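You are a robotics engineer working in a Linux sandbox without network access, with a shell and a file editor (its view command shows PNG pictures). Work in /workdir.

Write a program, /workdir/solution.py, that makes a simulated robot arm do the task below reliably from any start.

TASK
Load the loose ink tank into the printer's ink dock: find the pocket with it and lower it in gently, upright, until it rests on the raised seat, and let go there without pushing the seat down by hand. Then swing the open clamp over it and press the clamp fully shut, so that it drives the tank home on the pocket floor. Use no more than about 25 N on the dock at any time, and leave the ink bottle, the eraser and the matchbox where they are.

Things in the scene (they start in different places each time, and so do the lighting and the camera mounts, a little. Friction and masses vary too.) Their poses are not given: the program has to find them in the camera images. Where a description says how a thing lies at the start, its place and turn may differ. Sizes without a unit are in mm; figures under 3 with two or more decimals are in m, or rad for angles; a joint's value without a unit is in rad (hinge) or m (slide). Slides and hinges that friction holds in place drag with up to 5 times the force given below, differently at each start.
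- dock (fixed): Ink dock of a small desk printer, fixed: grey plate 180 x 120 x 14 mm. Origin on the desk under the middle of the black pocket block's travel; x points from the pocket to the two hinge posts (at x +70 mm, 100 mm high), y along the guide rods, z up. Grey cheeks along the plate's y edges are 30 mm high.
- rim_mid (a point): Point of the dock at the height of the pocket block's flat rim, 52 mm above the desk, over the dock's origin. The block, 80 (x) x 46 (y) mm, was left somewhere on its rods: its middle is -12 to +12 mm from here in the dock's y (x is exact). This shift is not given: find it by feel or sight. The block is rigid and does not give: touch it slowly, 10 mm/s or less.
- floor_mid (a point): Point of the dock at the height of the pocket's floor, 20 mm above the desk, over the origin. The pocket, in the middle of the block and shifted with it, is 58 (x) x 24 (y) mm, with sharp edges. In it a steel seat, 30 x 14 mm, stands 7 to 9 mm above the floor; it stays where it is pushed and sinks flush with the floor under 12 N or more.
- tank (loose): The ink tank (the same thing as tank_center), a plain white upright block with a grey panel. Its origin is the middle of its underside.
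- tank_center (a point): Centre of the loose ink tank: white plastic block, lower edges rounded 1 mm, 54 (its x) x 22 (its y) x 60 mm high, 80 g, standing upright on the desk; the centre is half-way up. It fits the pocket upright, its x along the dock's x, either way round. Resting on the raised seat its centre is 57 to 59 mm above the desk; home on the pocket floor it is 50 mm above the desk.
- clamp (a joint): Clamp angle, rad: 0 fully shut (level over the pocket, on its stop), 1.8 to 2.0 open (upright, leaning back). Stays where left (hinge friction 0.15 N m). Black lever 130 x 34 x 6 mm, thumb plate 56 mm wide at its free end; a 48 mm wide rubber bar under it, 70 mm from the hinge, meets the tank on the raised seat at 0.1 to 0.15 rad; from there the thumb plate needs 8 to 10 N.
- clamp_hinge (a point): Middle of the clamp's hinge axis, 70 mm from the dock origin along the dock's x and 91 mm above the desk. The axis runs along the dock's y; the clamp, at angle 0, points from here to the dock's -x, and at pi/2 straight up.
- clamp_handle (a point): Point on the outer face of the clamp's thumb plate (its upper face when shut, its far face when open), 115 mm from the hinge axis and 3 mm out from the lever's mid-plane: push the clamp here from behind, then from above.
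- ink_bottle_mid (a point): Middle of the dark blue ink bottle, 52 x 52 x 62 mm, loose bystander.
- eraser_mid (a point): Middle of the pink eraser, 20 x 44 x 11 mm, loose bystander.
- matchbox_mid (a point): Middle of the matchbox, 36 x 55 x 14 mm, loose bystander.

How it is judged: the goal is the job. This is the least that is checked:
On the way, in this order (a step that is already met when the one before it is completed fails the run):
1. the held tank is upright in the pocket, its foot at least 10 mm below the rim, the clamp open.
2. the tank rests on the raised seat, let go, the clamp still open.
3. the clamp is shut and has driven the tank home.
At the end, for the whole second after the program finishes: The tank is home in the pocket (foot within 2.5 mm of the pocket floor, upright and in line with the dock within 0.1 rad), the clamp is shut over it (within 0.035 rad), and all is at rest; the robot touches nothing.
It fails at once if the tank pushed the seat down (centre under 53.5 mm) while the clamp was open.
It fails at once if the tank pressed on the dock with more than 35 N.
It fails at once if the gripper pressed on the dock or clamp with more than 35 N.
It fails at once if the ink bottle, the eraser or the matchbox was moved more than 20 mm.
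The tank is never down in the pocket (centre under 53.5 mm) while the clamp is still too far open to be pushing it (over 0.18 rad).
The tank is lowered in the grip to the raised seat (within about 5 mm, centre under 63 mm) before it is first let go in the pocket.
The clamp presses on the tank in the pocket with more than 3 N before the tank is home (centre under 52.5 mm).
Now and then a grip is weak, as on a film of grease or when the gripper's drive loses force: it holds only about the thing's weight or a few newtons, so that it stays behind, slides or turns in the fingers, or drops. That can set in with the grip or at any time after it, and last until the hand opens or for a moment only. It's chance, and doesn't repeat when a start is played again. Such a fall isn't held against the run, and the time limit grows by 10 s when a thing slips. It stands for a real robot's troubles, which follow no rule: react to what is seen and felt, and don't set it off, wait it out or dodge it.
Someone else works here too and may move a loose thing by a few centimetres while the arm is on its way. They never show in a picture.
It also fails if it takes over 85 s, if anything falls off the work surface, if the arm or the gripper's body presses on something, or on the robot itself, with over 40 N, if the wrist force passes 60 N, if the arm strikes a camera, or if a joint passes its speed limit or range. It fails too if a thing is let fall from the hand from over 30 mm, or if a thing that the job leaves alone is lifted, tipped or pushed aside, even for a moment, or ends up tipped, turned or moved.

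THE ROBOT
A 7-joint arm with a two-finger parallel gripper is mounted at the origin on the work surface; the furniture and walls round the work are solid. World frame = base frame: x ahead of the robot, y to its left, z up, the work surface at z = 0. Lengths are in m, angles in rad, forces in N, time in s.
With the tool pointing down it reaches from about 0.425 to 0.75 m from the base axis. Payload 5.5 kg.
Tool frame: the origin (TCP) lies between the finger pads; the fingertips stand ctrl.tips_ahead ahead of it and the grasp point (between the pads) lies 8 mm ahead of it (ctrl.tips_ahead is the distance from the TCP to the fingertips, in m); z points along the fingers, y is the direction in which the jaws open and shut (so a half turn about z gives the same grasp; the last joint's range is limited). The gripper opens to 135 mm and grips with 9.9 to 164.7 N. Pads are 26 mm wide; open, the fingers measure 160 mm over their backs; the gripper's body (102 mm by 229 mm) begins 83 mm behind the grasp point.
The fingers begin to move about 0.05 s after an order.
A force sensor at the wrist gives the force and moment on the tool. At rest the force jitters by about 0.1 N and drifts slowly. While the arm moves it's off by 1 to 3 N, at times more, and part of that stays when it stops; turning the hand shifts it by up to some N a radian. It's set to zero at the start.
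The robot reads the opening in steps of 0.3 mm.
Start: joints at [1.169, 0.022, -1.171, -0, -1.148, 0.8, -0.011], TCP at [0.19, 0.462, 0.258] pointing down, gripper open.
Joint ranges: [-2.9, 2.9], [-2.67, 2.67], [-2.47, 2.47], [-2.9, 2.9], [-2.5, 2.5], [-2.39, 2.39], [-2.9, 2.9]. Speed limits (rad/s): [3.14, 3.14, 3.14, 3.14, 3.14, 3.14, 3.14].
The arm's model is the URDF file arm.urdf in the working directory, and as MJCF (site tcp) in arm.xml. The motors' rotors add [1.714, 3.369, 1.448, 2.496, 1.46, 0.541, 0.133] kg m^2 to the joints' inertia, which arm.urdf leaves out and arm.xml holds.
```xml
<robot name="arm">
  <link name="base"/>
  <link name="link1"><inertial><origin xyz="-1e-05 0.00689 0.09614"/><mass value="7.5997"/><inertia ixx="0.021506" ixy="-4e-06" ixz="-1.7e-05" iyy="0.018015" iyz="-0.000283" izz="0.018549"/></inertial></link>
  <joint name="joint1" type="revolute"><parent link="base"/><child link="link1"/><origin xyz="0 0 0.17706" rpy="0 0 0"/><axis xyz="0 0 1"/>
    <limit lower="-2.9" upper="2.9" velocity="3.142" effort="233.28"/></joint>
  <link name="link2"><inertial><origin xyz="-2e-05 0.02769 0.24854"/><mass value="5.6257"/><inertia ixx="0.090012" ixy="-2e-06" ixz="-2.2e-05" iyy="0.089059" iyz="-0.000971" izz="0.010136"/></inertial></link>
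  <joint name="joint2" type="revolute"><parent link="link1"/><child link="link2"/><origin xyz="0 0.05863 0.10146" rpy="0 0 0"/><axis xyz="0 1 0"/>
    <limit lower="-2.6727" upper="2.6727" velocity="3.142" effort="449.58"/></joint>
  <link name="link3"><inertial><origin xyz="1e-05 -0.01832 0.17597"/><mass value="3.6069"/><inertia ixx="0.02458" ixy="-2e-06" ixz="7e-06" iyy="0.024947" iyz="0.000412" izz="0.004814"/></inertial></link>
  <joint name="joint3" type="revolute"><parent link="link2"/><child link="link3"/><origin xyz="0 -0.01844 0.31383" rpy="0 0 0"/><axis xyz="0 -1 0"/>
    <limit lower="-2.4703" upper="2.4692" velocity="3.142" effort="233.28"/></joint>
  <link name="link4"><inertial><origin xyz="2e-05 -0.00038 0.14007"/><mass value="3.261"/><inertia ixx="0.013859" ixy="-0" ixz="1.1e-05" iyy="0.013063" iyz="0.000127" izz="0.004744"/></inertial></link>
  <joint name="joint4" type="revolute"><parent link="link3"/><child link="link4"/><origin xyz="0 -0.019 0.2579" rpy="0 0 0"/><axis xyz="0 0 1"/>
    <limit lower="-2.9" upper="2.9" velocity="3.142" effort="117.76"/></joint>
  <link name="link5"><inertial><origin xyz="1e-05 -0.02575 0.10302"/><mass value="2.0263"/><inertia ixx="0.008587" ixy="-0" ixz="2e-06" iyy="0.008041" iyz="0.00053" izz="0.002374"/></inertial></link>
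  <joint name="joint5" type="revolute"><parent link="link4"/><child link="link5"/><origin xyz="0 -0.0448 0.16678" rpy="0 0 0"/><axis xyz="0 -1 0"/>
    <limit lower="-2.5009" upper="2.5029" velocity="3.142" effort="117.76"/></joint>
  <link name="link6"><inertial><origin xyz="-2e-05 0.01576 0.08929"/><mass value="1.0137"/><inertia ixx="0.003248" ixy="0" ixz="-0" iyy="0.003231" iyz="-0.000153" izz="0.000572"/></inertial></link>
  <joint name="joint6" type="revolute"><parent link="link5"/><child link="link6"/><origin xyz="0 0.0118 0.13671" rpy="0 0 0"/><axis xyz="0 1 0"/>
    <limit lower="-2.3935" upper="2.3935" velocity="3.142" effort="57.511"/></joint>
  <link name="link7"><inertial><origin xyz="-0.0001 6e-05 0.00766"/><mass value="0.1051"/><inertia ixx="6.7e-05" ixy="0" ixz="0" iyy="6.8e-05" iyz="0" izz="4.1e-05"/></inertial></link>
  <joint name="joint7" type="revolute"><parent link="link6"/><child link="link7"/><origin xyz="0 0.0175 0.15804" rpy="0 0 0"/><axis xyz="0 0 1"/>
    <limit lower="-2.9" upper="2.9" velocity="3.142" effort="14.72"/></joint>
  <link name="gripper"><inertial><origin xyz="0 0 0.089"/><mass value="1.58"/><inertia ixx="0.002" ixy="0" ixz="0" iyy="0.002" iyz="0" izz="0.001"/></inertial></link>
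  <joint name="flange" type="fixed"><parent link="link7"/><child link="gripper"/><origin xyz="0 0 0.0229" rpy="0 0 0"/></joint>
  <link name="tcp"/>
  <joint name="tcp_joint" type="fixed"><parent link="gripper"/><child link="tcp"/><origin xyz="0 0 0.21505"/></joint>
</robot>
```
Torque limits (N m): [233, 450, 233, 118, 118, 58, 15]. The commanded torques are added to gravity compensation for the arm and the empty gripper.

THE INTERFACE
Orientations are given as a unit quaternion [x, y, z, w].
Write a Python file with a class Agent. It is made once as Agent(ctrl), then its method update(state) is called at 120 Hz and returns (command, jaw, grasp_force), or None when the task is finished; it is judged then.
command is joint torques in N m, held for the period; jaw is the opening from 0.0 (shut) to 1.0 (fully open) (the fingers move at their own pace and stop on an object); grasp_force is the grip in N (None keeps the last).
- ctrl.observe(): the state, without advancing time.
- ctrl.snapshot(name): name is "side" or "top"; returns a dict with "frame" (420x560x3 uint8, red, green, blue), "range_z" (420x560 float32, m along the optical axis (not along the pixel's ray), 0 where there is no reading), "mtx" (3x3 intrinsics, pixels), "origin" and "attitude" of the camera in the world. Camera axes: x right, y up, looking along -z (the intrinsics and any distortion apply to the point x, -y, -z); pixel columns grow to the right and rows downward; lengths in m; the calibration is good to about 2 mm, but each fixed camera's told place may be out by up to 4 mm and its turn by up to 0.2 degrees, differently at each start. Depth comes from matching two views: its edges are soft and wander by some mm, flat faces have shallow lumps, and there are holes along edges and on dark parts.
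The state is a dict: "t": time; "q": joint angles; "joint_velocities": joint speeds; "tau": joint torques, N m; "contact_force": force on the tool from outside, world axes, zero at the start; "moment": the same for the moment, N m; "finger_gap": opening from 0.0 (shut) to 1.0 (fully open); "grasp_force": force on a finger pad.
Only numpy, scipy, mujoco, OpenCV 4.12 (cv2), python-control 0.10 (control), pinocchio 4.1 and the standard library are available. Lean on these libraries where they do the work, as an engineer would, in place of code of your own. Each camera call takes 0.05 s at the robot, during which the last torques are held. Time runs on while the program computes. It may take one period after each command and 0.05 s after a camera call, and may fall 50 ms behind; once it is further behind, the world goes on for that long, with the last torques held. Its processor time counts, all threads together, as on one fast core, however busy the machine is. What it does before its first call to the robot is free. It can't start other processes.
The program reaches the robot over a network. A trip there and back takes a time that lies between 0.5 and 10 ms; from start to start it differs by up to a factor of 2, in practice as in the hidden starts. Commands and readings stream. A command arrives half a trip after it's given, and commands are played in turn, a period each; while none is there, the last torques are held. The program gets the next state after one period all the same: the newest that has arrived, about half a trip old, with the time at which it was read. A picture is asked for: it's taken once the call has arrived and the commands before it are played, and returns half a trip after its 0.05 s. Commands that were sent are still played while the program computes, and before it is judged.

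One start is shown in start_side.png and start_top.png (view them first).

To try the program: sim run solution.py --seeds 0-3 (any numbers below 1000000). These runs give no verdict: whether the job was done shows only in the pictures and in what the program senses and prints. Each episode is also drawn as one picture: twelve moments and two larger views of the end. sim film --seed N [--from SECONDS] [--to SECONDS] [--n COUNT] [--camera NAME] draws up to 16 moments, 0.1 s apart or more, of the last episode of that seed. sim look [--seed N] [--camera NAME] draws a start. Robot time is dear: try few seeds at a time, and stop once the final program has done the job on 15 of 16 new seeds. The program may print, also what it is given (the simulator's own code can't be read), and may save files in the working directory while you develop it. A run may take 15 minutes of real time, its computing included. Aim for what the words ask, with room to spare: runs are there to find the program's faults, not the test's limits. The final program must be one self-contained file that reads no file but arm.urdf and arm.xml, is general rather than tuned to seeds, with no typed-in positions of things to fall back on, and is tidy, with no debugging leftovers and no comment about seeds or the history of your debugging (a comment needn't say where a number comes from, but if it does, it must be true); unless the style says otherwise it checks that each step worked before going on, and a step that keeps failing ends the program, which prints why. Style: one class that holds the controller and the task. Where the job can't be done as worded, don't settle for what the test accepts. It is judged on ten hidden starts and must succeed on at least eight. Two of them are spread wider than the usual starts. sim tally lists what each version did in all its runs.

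View /workdir/start_side.png

View /workdir/start_top.png

```bash
cd /workdir; ls -la; cat arm.xml; sim --help; sim run --help; nproc; python -V
```

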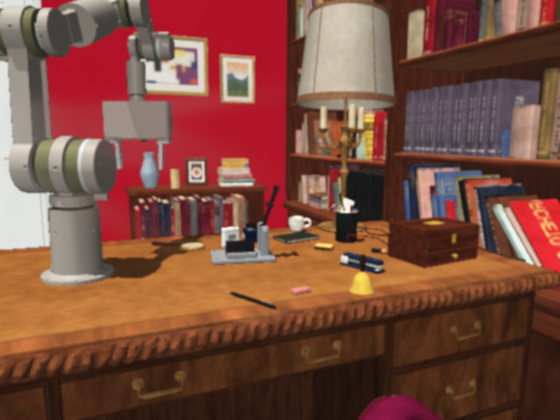

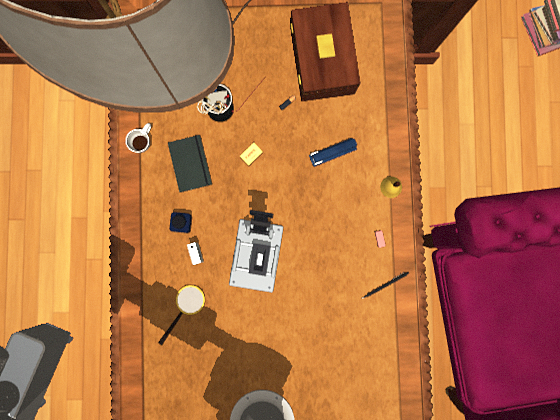

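```text
total 736
drwxr-xr-x  3 agent agent   4096 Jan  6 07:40 .
drwxr-xr-x 23 root  root    4096 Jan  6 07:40 ..
-rw-r--r--  1 agent agent   3487 Jan  1  1970 arm.urdf
-rw-r--r--  1 agent agent   2418 Jan  1  1970 arm.xml
drwxr-xr-x  2 agent agent   4096 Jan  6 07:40 pics
-rw-r--r--  1 agent agent 314582 Jan  1  1970 start_side.png
-rw-r--r--  1 agent agent 415497 Jan  1  1970 start_top.png
<mujoco model="arm">
  <compiler angle="radian" eulerseq="XYZ"/>
  <worldbody>
    <body name="link1" pos="0 0 0.17706" euler="0 0 0">
      <joint name="joint1" axis="0 0 1" range="-2.9 2.9" armature="1.71"/>
      <inertial pos="-1e-05 0.00689 0.09614" mass="7.5997" fullinertia="0.021506 0.018015 0.018549 -4e-06 -1.7e-05 -0.000283"/>
      <body name="link2" pos="0 0.05863 0.10146" euler="0 0 0">
        <joint name="joint2" axis="0 1 0" range="-2.6727 2.6727" armature="3.37"/>
        <inertial pos="-2e-05 0.02769 0.24854" mass="5.6257" fullinertia="0.090012 0.089059 0.010136 -2e-06 -2.2e-05 -0.000971"/>
        <body name="link3" pos="0 -0.01844 0.31383" euler="0 0 0">
          <joint name="joint3" axis="0 -1 0" range="-2.4703 2.4692" armature="1.45"/>
          <inertial pos="1e-05 -0.01832 0.17597" mass="3.6069" fullinertia="0.02458 0.024947 0.004814 -2e-06 7e-06 0.000412"/>
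          <body name="link4" pos="0 -0.019 0.2579" euler="0 0 0">
            <joint name="joint4" axis="0 0 1" range="-2.9 2.9" armature="2.5"/>
            <inertial pos="2e-05 -0.00038 0.14007" mass="3.261" fullinertia="0.013859 0.013063 0.004744 -0 1.1e-05 0.000127"/>
            <body name="link5" pos="0 -0.0448 0.16678" euler="0 0 0">
              <joint name="joint5" axis="0 -1 0" range="-2.5009 2.5029" armature="1.46"/>
              <inertial pos="1e-05 -0.02575 0.10302" mass="2.0263" fullinertia="0.008587 0.008041 0.002374 -0 2e-06 0.00053"/>
              <body name="link6" pos="0 0.0118 0.13671" euler="0 0 0">
                <joint name="joint6" axis="0 1 0" range="-2.3935 2.3935" armature="0.541"/>
                <inertial pos="-2e-05 0.01576 0.08929" mass="1.0137" fullinertia="0.003248 0.003231 0.000572 0 -0 -0.000153"/>
                <body name="link7" pos="0 0.0175 0.15804" euler="0 0 0">
                  <joint name="joint7" axis="0 0 1" range="-2.9 2.9" armature="0.133"/>
                  <inertial pos="-0.0001 6e-05 0.00766" mass="0.1051" fullinertia="6.7e-05 6.8e-05 4.1e-05 0 0 0"/>
                  <body name="gripper" pos="0 0 0.0229" euler="0 0 0">
                    <inertial pos="0 0 0.089" mass="1.58" diaginertia="0.002 0.002 0.001"/>
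                    <site name="tcp" pos="0 0 0.21505"/>
                  </body>
                </body>
              </body>
            </body>
          </body>
        </body>
      </body>
    </body>
  </worldbody>
</mujoco>usage: sim [-h] {run,look,film,tally} ...

positional arguments:
  {run,look,film,tally}

options:
  -h, --help            show this help message and exit
usage: sim run [-h] [--seeds SEEDS] [--film] program

positional arguments:
  program

options:
  -h, --help     show this help message and exit
  --seeds SEEDS
  --film
4
Python 3.13.15
```

```bash
cd /workdir; mkdir -p data; cat > grab.py <<'E'
import numpy as np, pickle, time, os
class Agent:
    def __init__(s, ctrl):
        s.c=ctrl
        st=ctrl.observe(); print(st, ctrl.tips_ahead, [a for a in dir(ctrl) if a[0]!='_'])
        d={n:[ctrl.snapshot(n) for _ in range(3)] for n in ('top','side')}
        for n in d: print(n, d[n][0]['origin'], d[n][0]['attitude'], d[n][0]['mtx'], d[n][0].keys())
        pickle.dump(d,open('/workdir/data/g%d.pkl'%time.time_ns(),'wb'))
    def update(s, st):
        return None
E
sim run grab.py --seeds 0-1; ls data pics; sim look --help; sim film --help; sim tally
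```

```text
seed 0: ran (1.63 s)
  peaks (forces smoothed over 0.04 s; joint_speed as a share of its limit): {'wrist_N': 0.1, 'joint_speed': 0.0}
  printed:
    {'t': 0.0, 'q': array([ 1.16859482e+00,  2.29768486e-02, -1.17155619e+00,  7.58946122e-05,
           -1.14814910e+00,  8.00187639e-01, -1.13901756e-02]), 'joint_velocities': array([-0.00329191, -0.0013645 , -0.00271425, -0.00010695,  0.00154533,
            0.00504147,  0.00049982]), 'tau': array([-6.03473050e-03, -4.04246165e+01,  3.96445298e+01, -1.71116335e+00,
            4.07634357e+00, -1.63886412e-02,  5.76716691e-03]), 'contact_force': array([0., 0., 0.]), 'moment': array([-0.00412966, -0.00267122, -0.00621167]), 'grasp_force': 0.0, 'finger_gap': 0.9991713524711453} 0.019 ['Unreachable', 'observe', 'snapshot', 'tips_ahead']
    top [0.45569816 0.01349524 1.50317935] [ 0.02632517 -0.02742326 -0.70512178  0.70806654] [[555.80881118   0.         270.35148381]
     [  0.         555.80881118 207.06880545]
     [  0.           0.           1.        ]] dict_keys(['frame', 'range_z', 'mtx', 'origin', 'attitude'])
    side [ 0.07749116 -1.2246905   0.34260549] [ 0.64078138 -0.11244008 -0.1474037   0.74500242] [[446.70899006   0.         285.27049578]
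     [  0.         446.70899006 211.79723474]
     [  0.           0.           1.        ]] dict_keys(['frame', 'range_z', 'mtx', 'origin', 'attitude'])
seed 1: ran (1.62 s)
  peaks (forces smoothed over 0.04 s; joint_speed as a share of its limit): {'wrist_N': 0.1, 'joint_speed': 0.0}
  printed:
    {'t': 0.0, 'q': array([ 1.16860124e+00,  2.29827319e-02, -1.17156514e+00,  6.95045375e-05,
           -1.14814729e+00,  8.00204619e-01, -1.14028645e-02]), 'joint_velocities': array([-0.00281367, -0.00014992,  0.00352544,  0.00272235,  0.00195586,
            0.00255899,  0.0014368 ]), 'tau': array([-5.20145901e-03, -4.04184162e+01,  3.96475105e+01, -1.70378255e+00,
            4.08186674e+00, -1.40072797e-02,  5.67008640e-03]), 'contact_force': array([0., 0., 0.]), 'moment': array([ 0.00612974, -0.01402456,  0.00414931]), 'grasp_force': 0.0, 'finger_gap': 0.9991713524711453} 0.019 ['Unreachable', 'observe', 'snapshot', 'tips_ahead']
    top [0.45794794 0.00204967 1.50028358] [-0.01602874  0.02094117  0.71361512 -0.70004143] [[555.80881118   0.         270.35148381]
     [  0.         555.80881118 207.06880545]
     [  0.           0.           1.        ]] dict_keys(['frame', 'range_z', 'mtx', 'origin', 'attitude'])
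    side [ 0.09501767 -1.219491    0.3655677 ] [ 0.62839894 -0.11074894 -0.14136545  0.75687863] [[446.70899006   0.         285.27049578]
     [  0.         446.70899006 211.79723474]
     [  0.           0.           1.        ]] dict_keys(['frame', 'range_z', 'mtx', 'origin', 'attitude'])
2 run
data:
g1799221300527004197.pkl
g1799221300567904173.pkl

pics:
usage: sim look [-h] [--seed SEED] [--camera CAMERA]

options:
  -h, --help       show this help message and exit
  --seed SEED
  --camera CAMERA
usage: sim film [-h] [--seed SEED] [--from START] [--to STOP] [--n N]
                [--camera CAMERA]

options:
  -h, --help       show this help message and exit
  --seed SEED
  --from START
  --to STOP
  --n N
  --camera CAMERA
version 1, grab.py: 2 runs, on seeds 0-1; peak wrist force 0 N, highest fall 0 mm, largest shift of a thing to be left alone 0 mm
The program as it stands hasn't run.
```

```bash
cd /workdir; sim run grab.py --seeds 2-11 | grep -v '^  ' ; cat > viz.py <<'E'
import numpy as np, pickle, glob, cv2
from scipy.spatial.transform import Rotation as R
def cloud(s):
    z=s['range_z']; K=s['mtx']; v,u=np.indices(z.shape)
    p=np.stack([(u-K[0,2])/K[0,0]*z, -(v-K[1,2])/K[1,1]*z, -z],-1)
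    return p@R.from_quat(s['attitude']).as_matrix().T+s['origin']
def load(i): return pickle.load(open(sorted(glob.glob('data/g*.pkl'))[i],'rb'))
if __name__=='__main__':
    ims=[];sd=[]
    for i in range(12):
        d=load(i); ims.append(d['top'][0]['frame'][60:400,90:450]); sd.append(d['side'][0]['frame'][130:340,100:460])
    cv2.imwrite('pics/a.png',np.vstack([np.hstack(ims[k:k+4]) for k in (0,4,8)])[...,::-1])
    cv2.imwrite('pics/b.png',np.vstack([np.hstack(sd[k:k+4]) for k in (0,4,8)])[...,::-1])
E
python viz.py
```

View /workdir/pics/a.png

View /workdir/pics/b.png

```text
seed 2: ran (1.63 s)
seed 3: ran (1.62 s)
seed 4: ran (1.62 s)
seed 5: ran (1.62 s)
seed 6: ran (1.62 s)
seed 7: ran (1.62 s)
seed 8: ran (1.63 s)
seed 9: ran (1.63 s)
seed 10: ran (1.62 s)
seed 11: ran (1.62 s)
10 run
```

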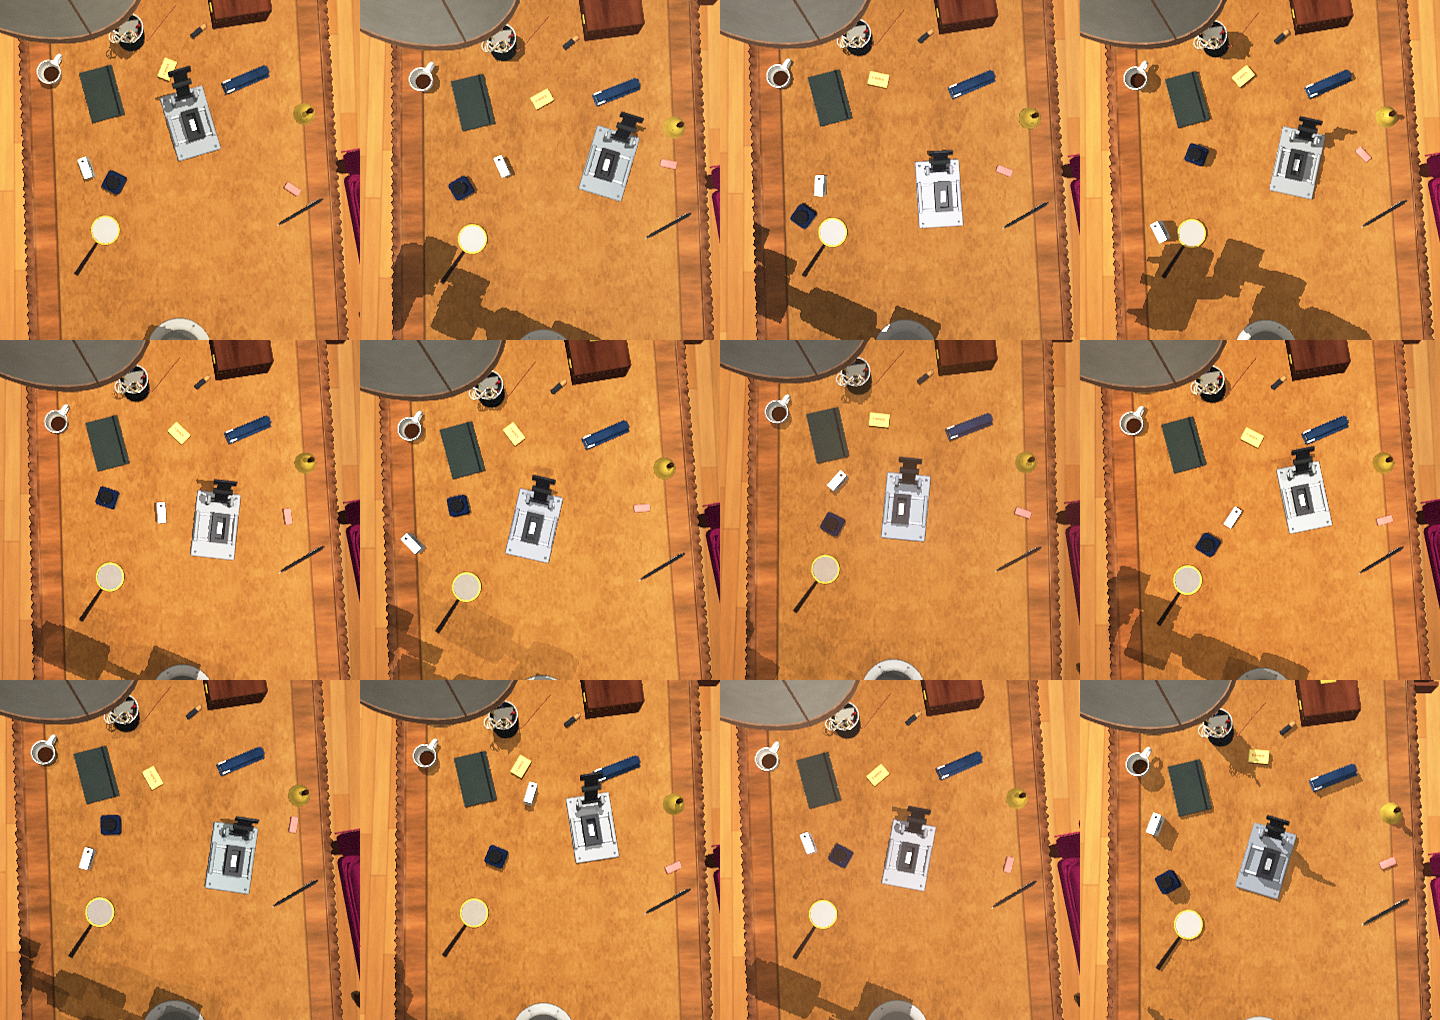

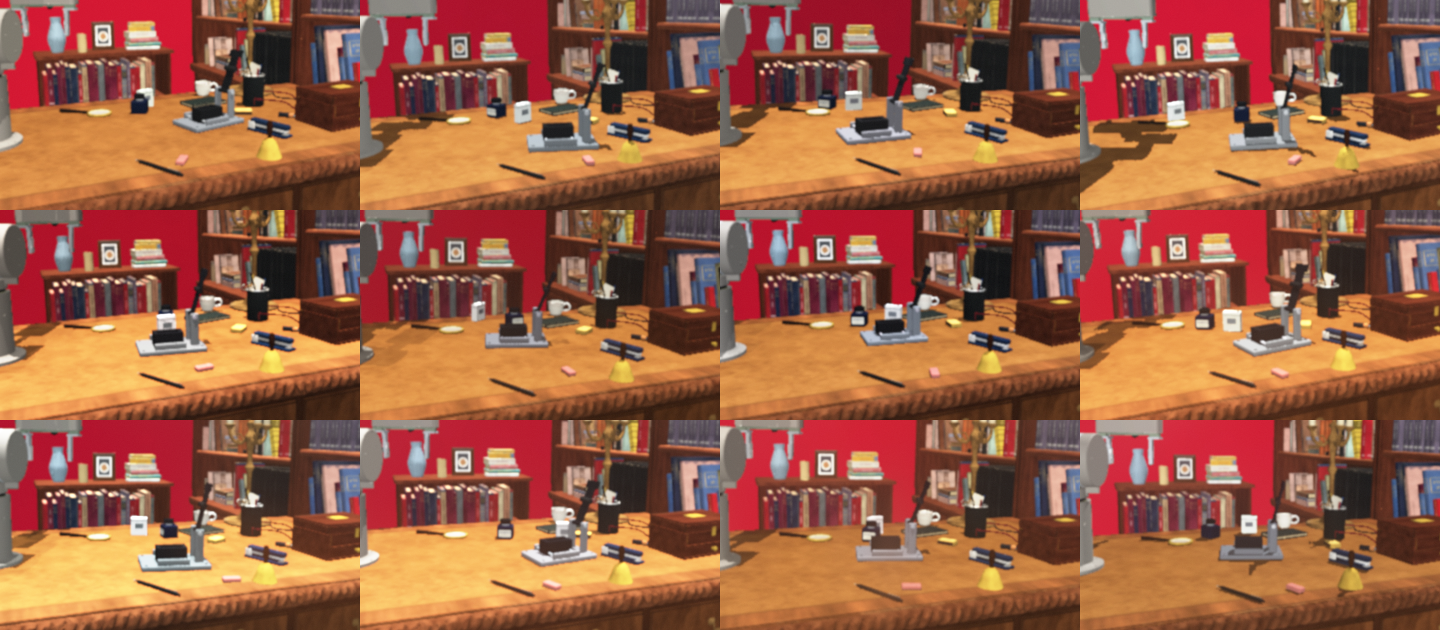

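```bash
cd /workdir; cat > v2.py <<'E'
from viz import *
rows=[]
for i in (0,3,6,11):
    d=load(i); s=d['top'][0]; P=cloud(s)
    z=np.where(s['range_z']>0,P[...,2],np.nan)
    c={0:(190,115),3:(218,160),6:(186,160),11:(187,178)}[i]; t={0:(85,168),3:(80,231),6:(116,141),11:(75,144)}[i]
    row=[]
    for cc,w in ((c,50),(t,25)):
        u,v=cc[0]+90,cc[1]+60
        sl=np.s_[v-w:v+w,u-w:u+w]
        row.append(cv2.resize(s['frame'][sl][...,::-1],(400,400),interpolation=cv2.INTER_NEAREST))
        h=cv2.applyColorMap(np.clip(np.nan_to_num(z[sl]+.01)/.11*255,0,255).astype('uint8'),cv2.COLORMAP_TURBO); h[np.isnan(z[sl])]=0
        row.append(cv2.resize(h,(400,400),interpolation=cv2.INTER_NEAREST))
    rows.append(np.hstack(row))
    a,b=d['top'][0],d['top'][1]
    m=(a['range_z']>0)&(b['range_z']>0)
    print(np.std((a['range_z']-b['range_z'])[m][np.abs((a['range_z']-b['range_z'])[m])<.02]), np.std(a['frame'].astype(float)-b['frame']), np.nanmedian(z[150:350,180:380]), np.nanpercentile(z[300:350,300:350],[5,50,95]))
cv2.imwrite('pics/a.png',np.vstack(rows))
E
python v2.py
```

View /workdir/pics/a.png

```text
0.0065784054 3.688356134859448 -0.0016222108737005136 [-0.00982743 -0.00371243  0.00257871]
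0.006631756 3.6947202472843994 0.0003090926256845705 [-0.00830456 -0.00167828  0.00524166]
0.0066957143 3.929070082762017 0.007783502958480626 [0.00143375 0.00743005 0.01333798]
0.0065387757 3.62018260535506 -8.750978328442294e-05 [-0.00713491 -0.00120821  0.00509929]
```

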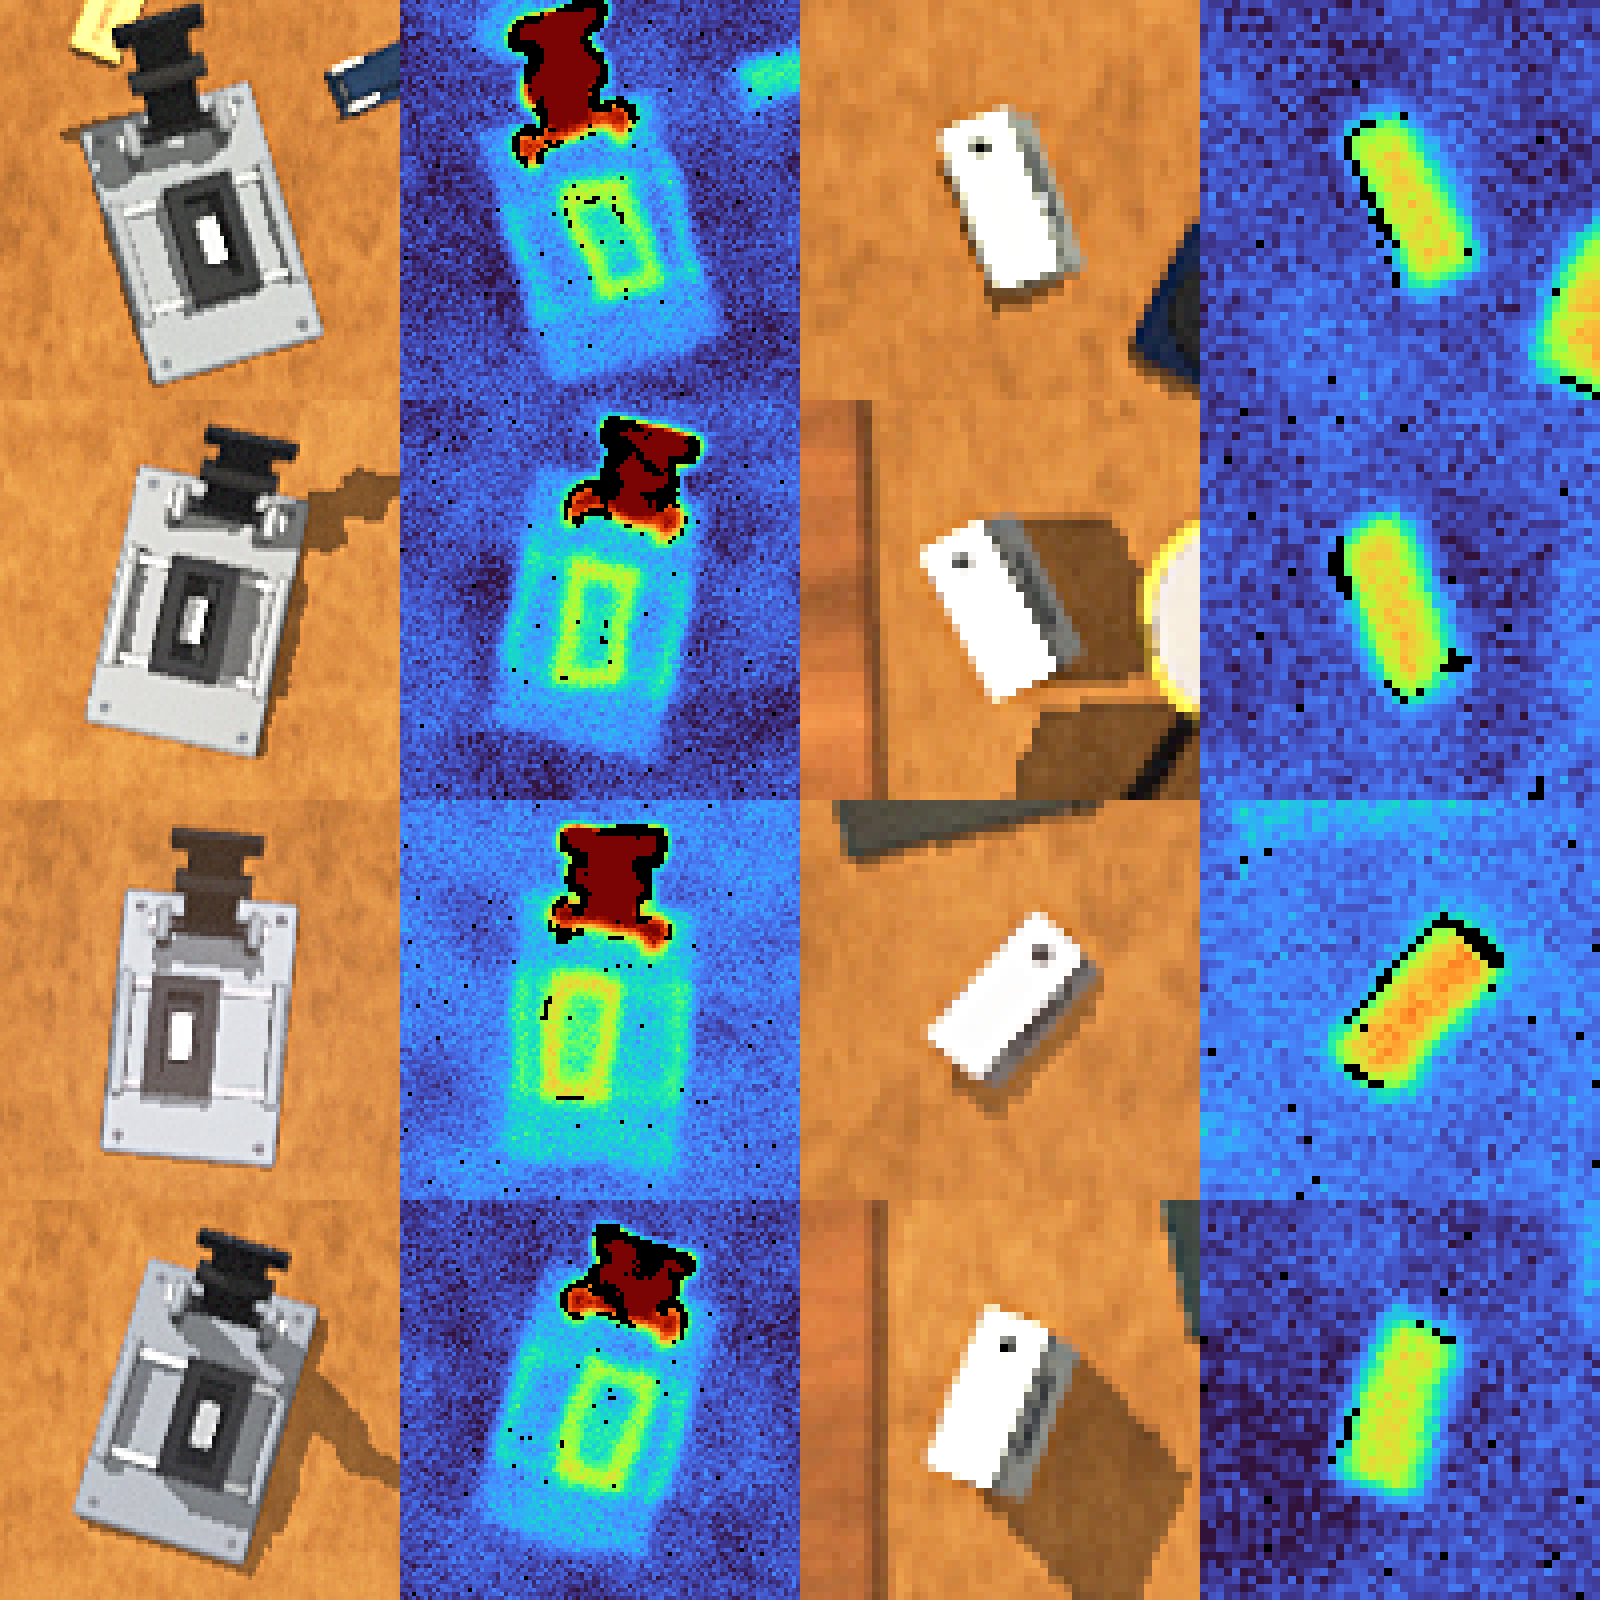

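```bash
cd /workdir; cat > v3.py <<'E'
from viz import *
from scipy import ndimage as ni, optimize as op
import time
def proj(s,P):
    c=(P-s['origin'])@R.from_quat(s['attitude']).as_matrix(); K=s['mtx']
    return np.stack([K[0,2]+K[0,0]*c[...,0]/-c[...,2],K[1,2]+K[1,1]*c[...,1]/c[...,2]],-1)
def onplane(s,uv,z):
    K=s['mtx']; d=np.stack([(uv[...,0]-K[0,2])/K[0,0],-(uv[...,1]-K[1,2])/K[1,1],-np.ones(uv.shape[:-1])],-1)@R.from_quat(s['attitude']).as_matrix().T
    return s['origin']+d*((z-s['origin'][2])/d[...,2:])
def rot(a): return np.array([[np.cos(a),-np.sin(a)],[np.sin(a),np.cos(a)]])
def samp(s,im,xy,z):
    uv=proj(s,np.concatenate([xy,np.full(xy.shape[:-1]+(1,),z)],-1)); return ni.map_coordinates(im,[uv[...,1],uv[...,0]],order=1)
def fit(s,im,p0,size,z,d=.0025):
    a,b=np.array(size)/2; t=lambda h:np.arange(-h+.003,h-.0029,.002)
    pts=np.array([(x,k*b,0,k) for k in(-1,1) for x in t(a)]+[(k*a,y,k,0) for k in(-1,1) for y in t(b)])
    io=np.stack([pts[:,:2]-d*pts[:,2:],pts[:,:2]+d*pts[:,2:]])
    def f(p):
        v=samp(s,im,io@rot(p[2]).T+p[:2],z); return -(v[0]-v[1]).mean()
    r=op.minimize(f,p0,method='Nelder-Mead',options=dict(initial_simplex=p0+np.vstack([np.zeros(3),np.diag([.004,.004,.05])]),xatol=1e-4,fatol=1))
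    return r.x,-r.fun
tiles=[]
for i in range(12):
  d=load(i)
  for s in d['top'][:2]:
    P=cloud(s); f=s['frame'].astype('f4'); warm=(f[...,0]-f[...,2])/(f[...,0]+f[...,2]+20)
    ok=s['range_z']>0
    desk=ok&(abs(P[...,2])<.02)&(warm>.3)&(P[...,0]>.2)&(P[...,0]<.9)&(abs(P[...,1])<.35)
    A=np.c_[P[desk][:,:2],np.ones(desk.sum())]; c=np.linalg.lstsq(A,P[desk][:,2],rcond=None)[0]
    H=P[...,2]-P[...,:2]@c[:2]-c[2]
    m=(abs(warm)<.15)&ok&(H>.003)&(H<.04)&(f.mean(-1)>70)
    n,lab,st,_=cv2.connectedComponentsWithStats(cv2.morphologyEx(m.astype('u1'),cv2.MORPH_CLOSE,np.ones((3,3))))
    for k in np.argsort(-st[1:,4])[:1]+1:
        xy=onplane(s,np.argwhere(lab==k)[:,::-1].astype(float),.014)[:,:2]
        (cx,cy),(w,h),a=cv2.minAreaRect(xy.astype('f4')); a=np.radians(a)+(np.pi/2 if h>w else 0); a=(a+np.pi/2)%np.pi-np.pi/2
    t0=time.time(); p,sc=fit(s,-warm,np.array([cx,cy,a]),(.18,.12),.014)
    g=f.mean(-1)
    bs=[fit(s,-g,np.r_[p[:2]+rot(p[2])@[-.01,y],p[2]],(.08,.046),.052) for y in(-.008,0,.008)]
    b,bsc=max(bs,key=lambda r:r[1])
    se,ssc=fit(s,g,b,(.03,.014),.028)
    print(i,np.round(c*1000,1),np.round([w,h],3),np.round(p,4),round(sc,2),'blk',np.round((b[:2]-p[:2])@rot(p[2])*1000,1),round(b[2]-p[2],3),round(bsc),'seat',np.round((se[:2]-p[:2])@rot(p[2])*1000,1),round(ssc),round(time.time()-t0,3))
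  G=np.stack(np.meshgrid(np.arange(-.11,.15,.0007),np.arange(.08,-.08,-.0007)),-1)
  tiles.append(np.stack([samp(s,f[...,k],G@rot(p[2]).T+p[:2],.014) for k in(2,1,0)],-1))
cv2.imwrite('pics/a.png',np.vstack([np.hstack(tiles[k:k+4]) for k in (0,4,8)]))
d=load(0); im=np.zeros((700,700,3),'u1')
P=np.vstack([cloud(d[n][0])[d[n][0]['range_z']>0] for n in d]); P=P[(P[:,2]>-.02)&(P[:,2]<.9)&(abs(P[:,0]-.5)<.69)&(abs(P[:,1])<.69)]; P=P[np.argsort(P[:,2])]
h=np.zeros((700,700),'u1'); 
for du in(0,1):
  for dv in (0,1): h[(350-(P[:,0]-.5)*500).astype(int)+du,(350-P[:,1]*500).astype(int)+dv]=np.clip(P[:,2]/.9*235+20,1,255)
im=cv2.applyColorMap(h,cv2.COLORMAP_TURBO)
for k in range(0,700,50): cv2.line(im,(k,0),(k,700),(90,90,90)); cv2.line(im,(0,k),(700,k),(90,90,90)); cv2.putText(im,'%.1f'%(.5+(350-k)/500),(0,k),0,.4,(255,255,255)); cv2.putText(im,'%.1f'%((350-k)/500),(k,695),0,.4,(255,255,255))
cv2.imwrite('pics/b.png',im)
E
python v3.py
```

View /workdir/pics/a.png

View /workdir/pics/b.png

```text
0 [ 1.1  2.8 -2.5] [0.18 0.12] [ 0.6006 -0.0356  0.2691] 0.51 blk [-9.6 -4.2] 0.0 104 seat [-7.8 -4.8] 203 0.068
0 [ 0.8  3.7 -2.3] [0.179 0.12 ] [ 0.6006 -0.0356  0.2688] 0.51 blk [-9.6 -4.2] 0.0 104 seat [-7.8 -4.9] 202 0.062
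1 [1.6 1.1 0.2] [0.119 0.18 ] [ 0.5278 -0.1717 -0.2925] 0.49 blk [-8.8  9.5] 0.003 110 seat [-7.2  7. ] 187 0.073
1 [0.9 0.7 0.7] [0.119 0.18 ] [ 0.5278 -0.1717 -0.2925] 0.49 blk [-8.8  9.6] 0.002 110 seat [-7.3  7.2] 186 0.07
2 [ 0.6 -1.5  1.1] [0.18 0.12] [ 0.4221 -0.1012  0.051 ] 0.49 blk [-6.9 -8.3] 0.0 124 seat [ -8.8 -10. ] 128 0.058
2 [ 0.4 -0.8  1.3] [0.18  0.119] [ 0.4221 -0.1012  0.0509] 0.49 blk [-6.9 -8.3] 0.0 124 seat [ -8.8 -10. ] 128 0.055
3 [ 4.2  2.3 -2. ] [0.119 0.179] [ 0.5083 -0.0991 -0.2455] 0.46 blk [-8.4  3.1] 0.004 119 seat [-7.5  1.8] 173 0.052
3 [ 4.7  3.3 -2.4] [0.119 0.179] [ 0.5083 -0.0991 -0.2456] 0.46 blk [-8.4  3.1] 0.004 120 seat [-7.5  1.9] 173 0.055
4 [ 0.8 -0.2 -8.8] [0.119 0.179] [ 0.4562 -0.0969 -0.1307] 0.49 blk [-7.8 -9.7] 0.002 97 seat [ -7.5 -11.2] 176 0.052
4 [ 1.4  0.5 -9.1] [0.119 0.179] [ 0.4562 -0.0968 -0.1305] 0.49 blk [-7.8 -9.7] 0.002 97 seat [ -7.5 -11.2] 176 0.053
5 [-0.   1.6 -0.9] [0.119 0.179] [ 0.4748  0.0091 -0.2546] 0.5 blk [-7.9  2. ] -0.004 144 seat [-7.7  2.9] 184 0.051
5 [-0.3  1.1 -0.8] [0.119 0.179] [ 0.4749  0.009  -0.2548] 0.5 blk [-7.9  2. ] -0.004 144 seat [-7.7  2.9] 184 0.053
6 [ 1.4 -1.6  6.4] [0.119 0.179] [ 0.4963 -0.0249 -0.0726] 0.47 blk [-8.1 11.6] -0.003 114 seat [-7.6 12.2] 172 0.051
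6 [ 1.4 -0.9  6.5] [0.119 0.18 ] [ 0.4963 -0.0249 -0.0727] 0.47 blk [-8.2 11.6] -0.002 114 seat [-7.7 12.2] 172 0.05
7 [-1.1  1.7  2.8] [0.179 0.119] [ 0.5341 -0.1286  0.1712] 0.5 blk [-8.4 10.2] -0.0 137 seat [-7.6  8.3] 175 0.058
7 [-1.4  0.6  2.9] [0.179 0.119] [ 0.5341 -0.1286  0.1712] 0.5 blk [-8.3 10.2] -0.0 138 seat [-7.5  8.3] 175 0.054
8 [ 4.9  0.7 -4.9] [0.12  0.179] [ 0.4614 -0.1604 -0.1628] 0.51 blk [-8.3 -1.1] -0.008 93 seat [-7.8 -6.2] 183 0.055
8 [ 5.6  1.4 -5.3] [0.12  0.179] [ 0.4615 -0.1605 -0.1621] 0.51 blk [-8.3 -1.1] -0.009 92 seat [-7.9 -6.1] 183 0.052
9 [ 1.9  0.7 -7.6] [0.179 0.12 ] [ 0.5616 -0.1246  0.1639] 0.51 blk [-9.5  7. ] 0.002 107 seat [-7.3  4.4] 177 0.051
9 [ 0.7  0.4 -7.1] [0.18 0.12] [ 0.5616 -0.1246  0.1637] 0.51 blk [-9.6  7. ] 0.001 107 seat [-7.3  4.4] 177 0.051
10 [ 0.3  5.9 -4.3] [0.119 0.179] [ 0.4761 -0.0431 -0.2115] 0.43 blk [-7.9  0.2] -0.008 105 seat [-8.2 -0. ] 175 0.058
10 [ 0.8  6.2 -4.6] [0.119 0.179] [ 0.4761 -0.0431 -0.2117] 0.43 blk [-8.   0.2] -0.007 106 seat [-8.2 -0. ] 175 0.059
11 [-0.4  0.1 -0.6] [0.12 0.18] [ 0.4864 -0.0136 -0.283 ] 0.48 blk [-8.1 -8.5] -0.001 97 seat [-7.9 -8.6] 182 0.06
11 [-1.   0.2 -0.2] [0.119 0.18 ] [ 0.4864 -0.0136 -0.283 ] 0.48 blk [-8.1 -8.6] -0.0 96 seat [-7.9 -8.6] 182 0.055
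[ WARN:0@3.003] global loadsave.cpp:1063 imwrite_ Unsupported depth image for selected encoder is fallbacked to CV_8U.
```

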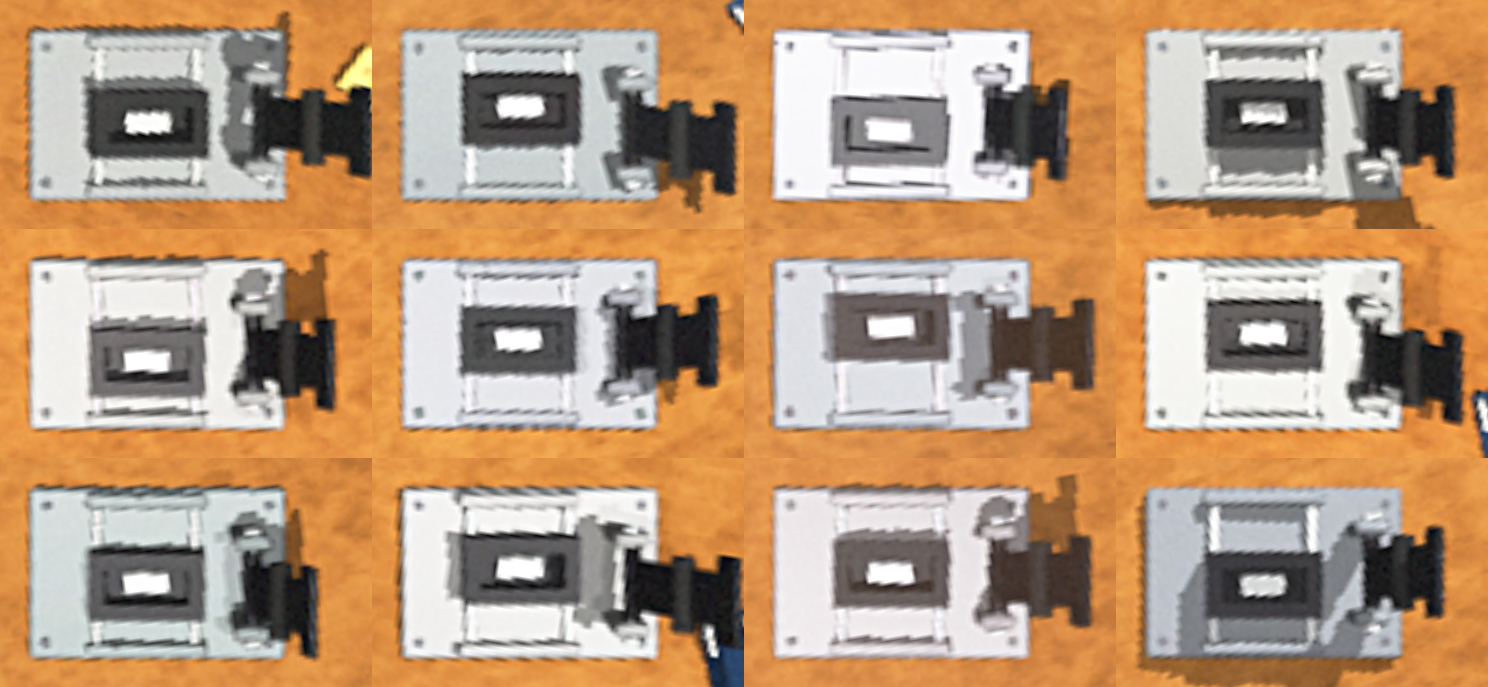

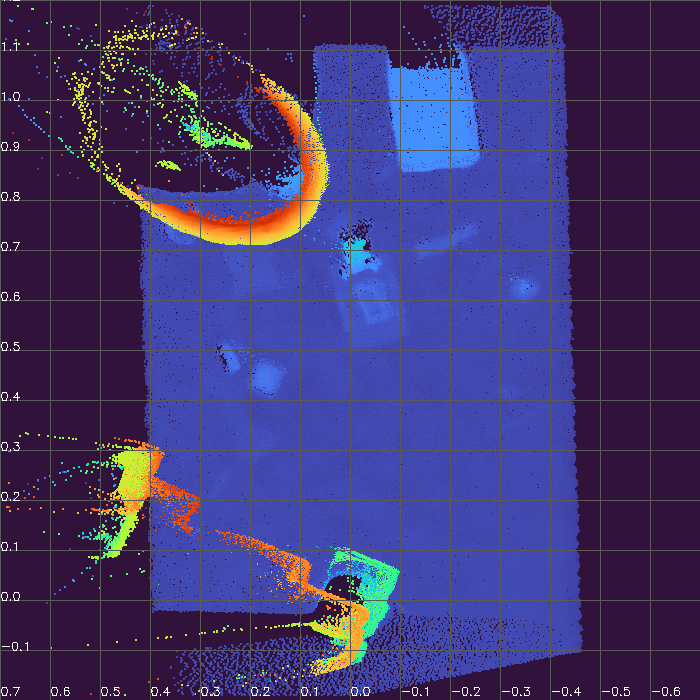

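```bash
cd /workdir; cat > t1.py <<'E'
import numpy as np, pickle, mujoco
from scipy.spatial.transform import Rotation as R
DT=1/120
class Agent:
    def __init__(s, ctrl):
        s.m=mujoco.MjModel.from_xml_path('arm.xml'); s.m.opt.gravity[:]=0; s.d=mujoco.MjData(s.m)
        s.c=ctrl; s.st=ctrl.observe(); s.q=s.st['q'].copy(); s.q0=s.q.copy(); s.qd=np.zeros(7); s.I=np.zeros(7)
        s.p,Rm,_=s.fk(s.q); s.yaw=np.arctan2(Rm[1,0],Rm[0,0]); print(s.p,Rm)
        s.jaw=1.; s.log=[]; s.pics=[]; s.g=s.task()
    def fk(s,q):
        s.d.qpos[:]=q; mujoco.mj_kinematics(s.m,s.d); mujoco.mj_comPos(s.m,s.d); J=np.zeros((6,7)); mujoco.mj_jacSite(s.m,s.d,J[:3],J[3:],0)
        return s.d.site_xpos[0].copy(), s.d.site_xmat[0].reshape(3,3).copy(), J
    def mv(s,p,yaw,T,lin=False):
        p0,y0=s.p.copy(),s.yaw; n=int(T/DT)
        for k in range(1,n+1):
            u=k/n; u=u if lin else u**3*(10-15*u+6*u*u); s.p=p0+(np.array(p)-p0)*u; s.yaw=y0+(yaw-y0)*u; yield
    def wait(s,T):
        for k in range(int(T/DT)): yield
    def task(s):
        yield from s.wait(.3)
        y=np.pi if s.yaw>0 else np.pi
        yield from s.mv([.45,.2,.2],y,2); yield from s.wait(.6)
        s.pics.append({n:s.c.snapshot(n) for n in('top','side')})
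        s.jaw=.4
        for d in ([.012,0,0],[0,.012,0],[0,-.012,0],[0,0,-.012]):
            yield from s.mv(s.p+d,y,1.5,True); yield from s.wait(.4)
        s.jaw=0
        yield from s.mv([.4,-.3,.12],y,2); yield from s.wait(.6)
        s.pics.append({n:s.c.snapshot(n) for n in('top','side')})
        yield from s.wait(.3)
    def update(s, st):
        s.st=st
        try: next(s.g)
        except StopIteration:
            pickle.dump((s.log,s.pics),open('/workdir/data/t1.pkl','wb')); return None
        Rt=(R.from_euler('z',s.yaw)*R.from_euler('x',np.pi)).as_matrix()
        q=s.q.copy()
        for k in range(2):
            p,Rm,J=s.fk(q); e=np.r_[s.p-p,R.from_matrix(Rt@Rm.T).as_rotvec()]
            q+=J.T@np.linalg.solve(J@J.T+1e-5*np.eye(6),e)
        qd=(q-s.q)/DT; qdd=np.clip((qd-s.qd)/DT,-8,8); s.q,s.qd=q,qd
        e=q-st['q']; ed=qd-st['joint_velocities']
        s.d.qpos[:]=st['q']; s.d.qvel[:]=qd; s.I+=e*DT
        s.d.qacc[:]=qdd+400*e+32*ed+1500*s.I
        mujoco.mj_inverse(s.m,s.d); tau=s.d.qfrc_inverse.copy()
        s.log.append(dict(st,qr=q,qdr=qd,cmd=tau,pr=s.p.copy(),p=s.fk(st['q'])[0]))
        return tau,s.jaw,20
E
sim run t1.py --seeds 2; cat > p1.py <<'E'
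import pickle,numpy as np,cv2
def plot(t,rows,fn,W=1500,H=170):
    out=[]
    for name,Y in rows:
        Y=np.array(Y,float).reshape(len(t),-1); im=np.full((H,W,3),255,'u1'); lo,hi=np.nanmin(Y),np.nanmax(Y)+1e-9
        X=((t-t[0])/(t[-1]-t[0])*(W-1))
        for s in np.arange(np.ceil(t[0]),t[-1]): x=int((s-t[0])/(t[-1]-t[0])*(W-1)); cv2.line(im,(x,0),(x,H),(225,)*3); cv2.putText(im,'%d'%s,(x,H-3),0,.35,(90,)*3)
        y0=int(H-5-(0-lo)/(hi-lo)*(H-10)); cv2.line(im,(0,y0),(W,y0),(200,)*3)
        for k in range(Y.shape[1]): cv2.polylines(im,[np.c_[X,H-5-(Y[:,k]-lo)/(hi-lo)*(H-10)].astype('i4')],False,[(0,0,255),(0,160,0),(255,0,0),(0,0,0),(200,0,200),(0,180,220),(200,200,0)][k])
        cv2.putText(im,'%s [%.3g, %.3g]'%(name,lo,hi),(5,14),0,.5,(0,0,0)); im[-1]=0; out.append(im)
    cv2.imwrite(fn,np.vstack(out))
if __name__=='__main__':
    L,pics=pickle.load(open('data/t1.pkl','rb')); g=lambda k:np.array([l[k] for l in L]); t=g('t')
    print(np.round(np.diff(t)[:60]*1000,1))
    plot(t,[('perr',(g('p')-g('pr'))*1000),('qerr',g('qr')-g('q')),('qd',g('joint_velocities')),('cmd',g('cmd')),('F',g('contact_force')),('M',g('moment')),('gap',g('finger_gap')),('gf',g('grasp_force'))],'pics/a.png')
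    cv2.imwrite('pics/b.png',cv2.resize(np.vstack([np.hstack([p[n]['frame'] for n in p]) for p in pics])[...,::-1],None,fx=1.5,fy=1.5))
E
python p1.py
```

View /workdir/pics/a.png

View /workdir/pics/b.png

```text
seed 2: stopped at 0.84 s: joint 7 passed its speed limit (0.84 s)
  peaks (forces smoothed over 0.04 s; joint_speed as a share of its limit): {'wrist_N': 3.81, 'joint_speed': 1.11}
  printed:
    [0.19030025 0.46200397 0.25696463] [[-3.80890992e-01 -9.24619769e-01 -5.79279176e-04]
     [-9.24619016e-01  3.80891423e-01 -1.18300346e-03]
     [ 1.31447086e-03  8.50171796e-05 -9.99999132e-01]]
seed 2 drawn, picture: /workdir/pics/film_13_2.png
1 run
Traceback (most recent call last):
  File "/workdir/p1.py", line 13, in <module>
    L,pics=pickle.load(open('data/t1.pkl','rb')); g=lambda k:np.array([l[k] for l in L]); t=g('t')
                       ~~~~^^^^^^^^^^^^^^^^^^^^
FileNotFoundError: [Errno 2] No such file or directory: 'data/t1.pkl'
```

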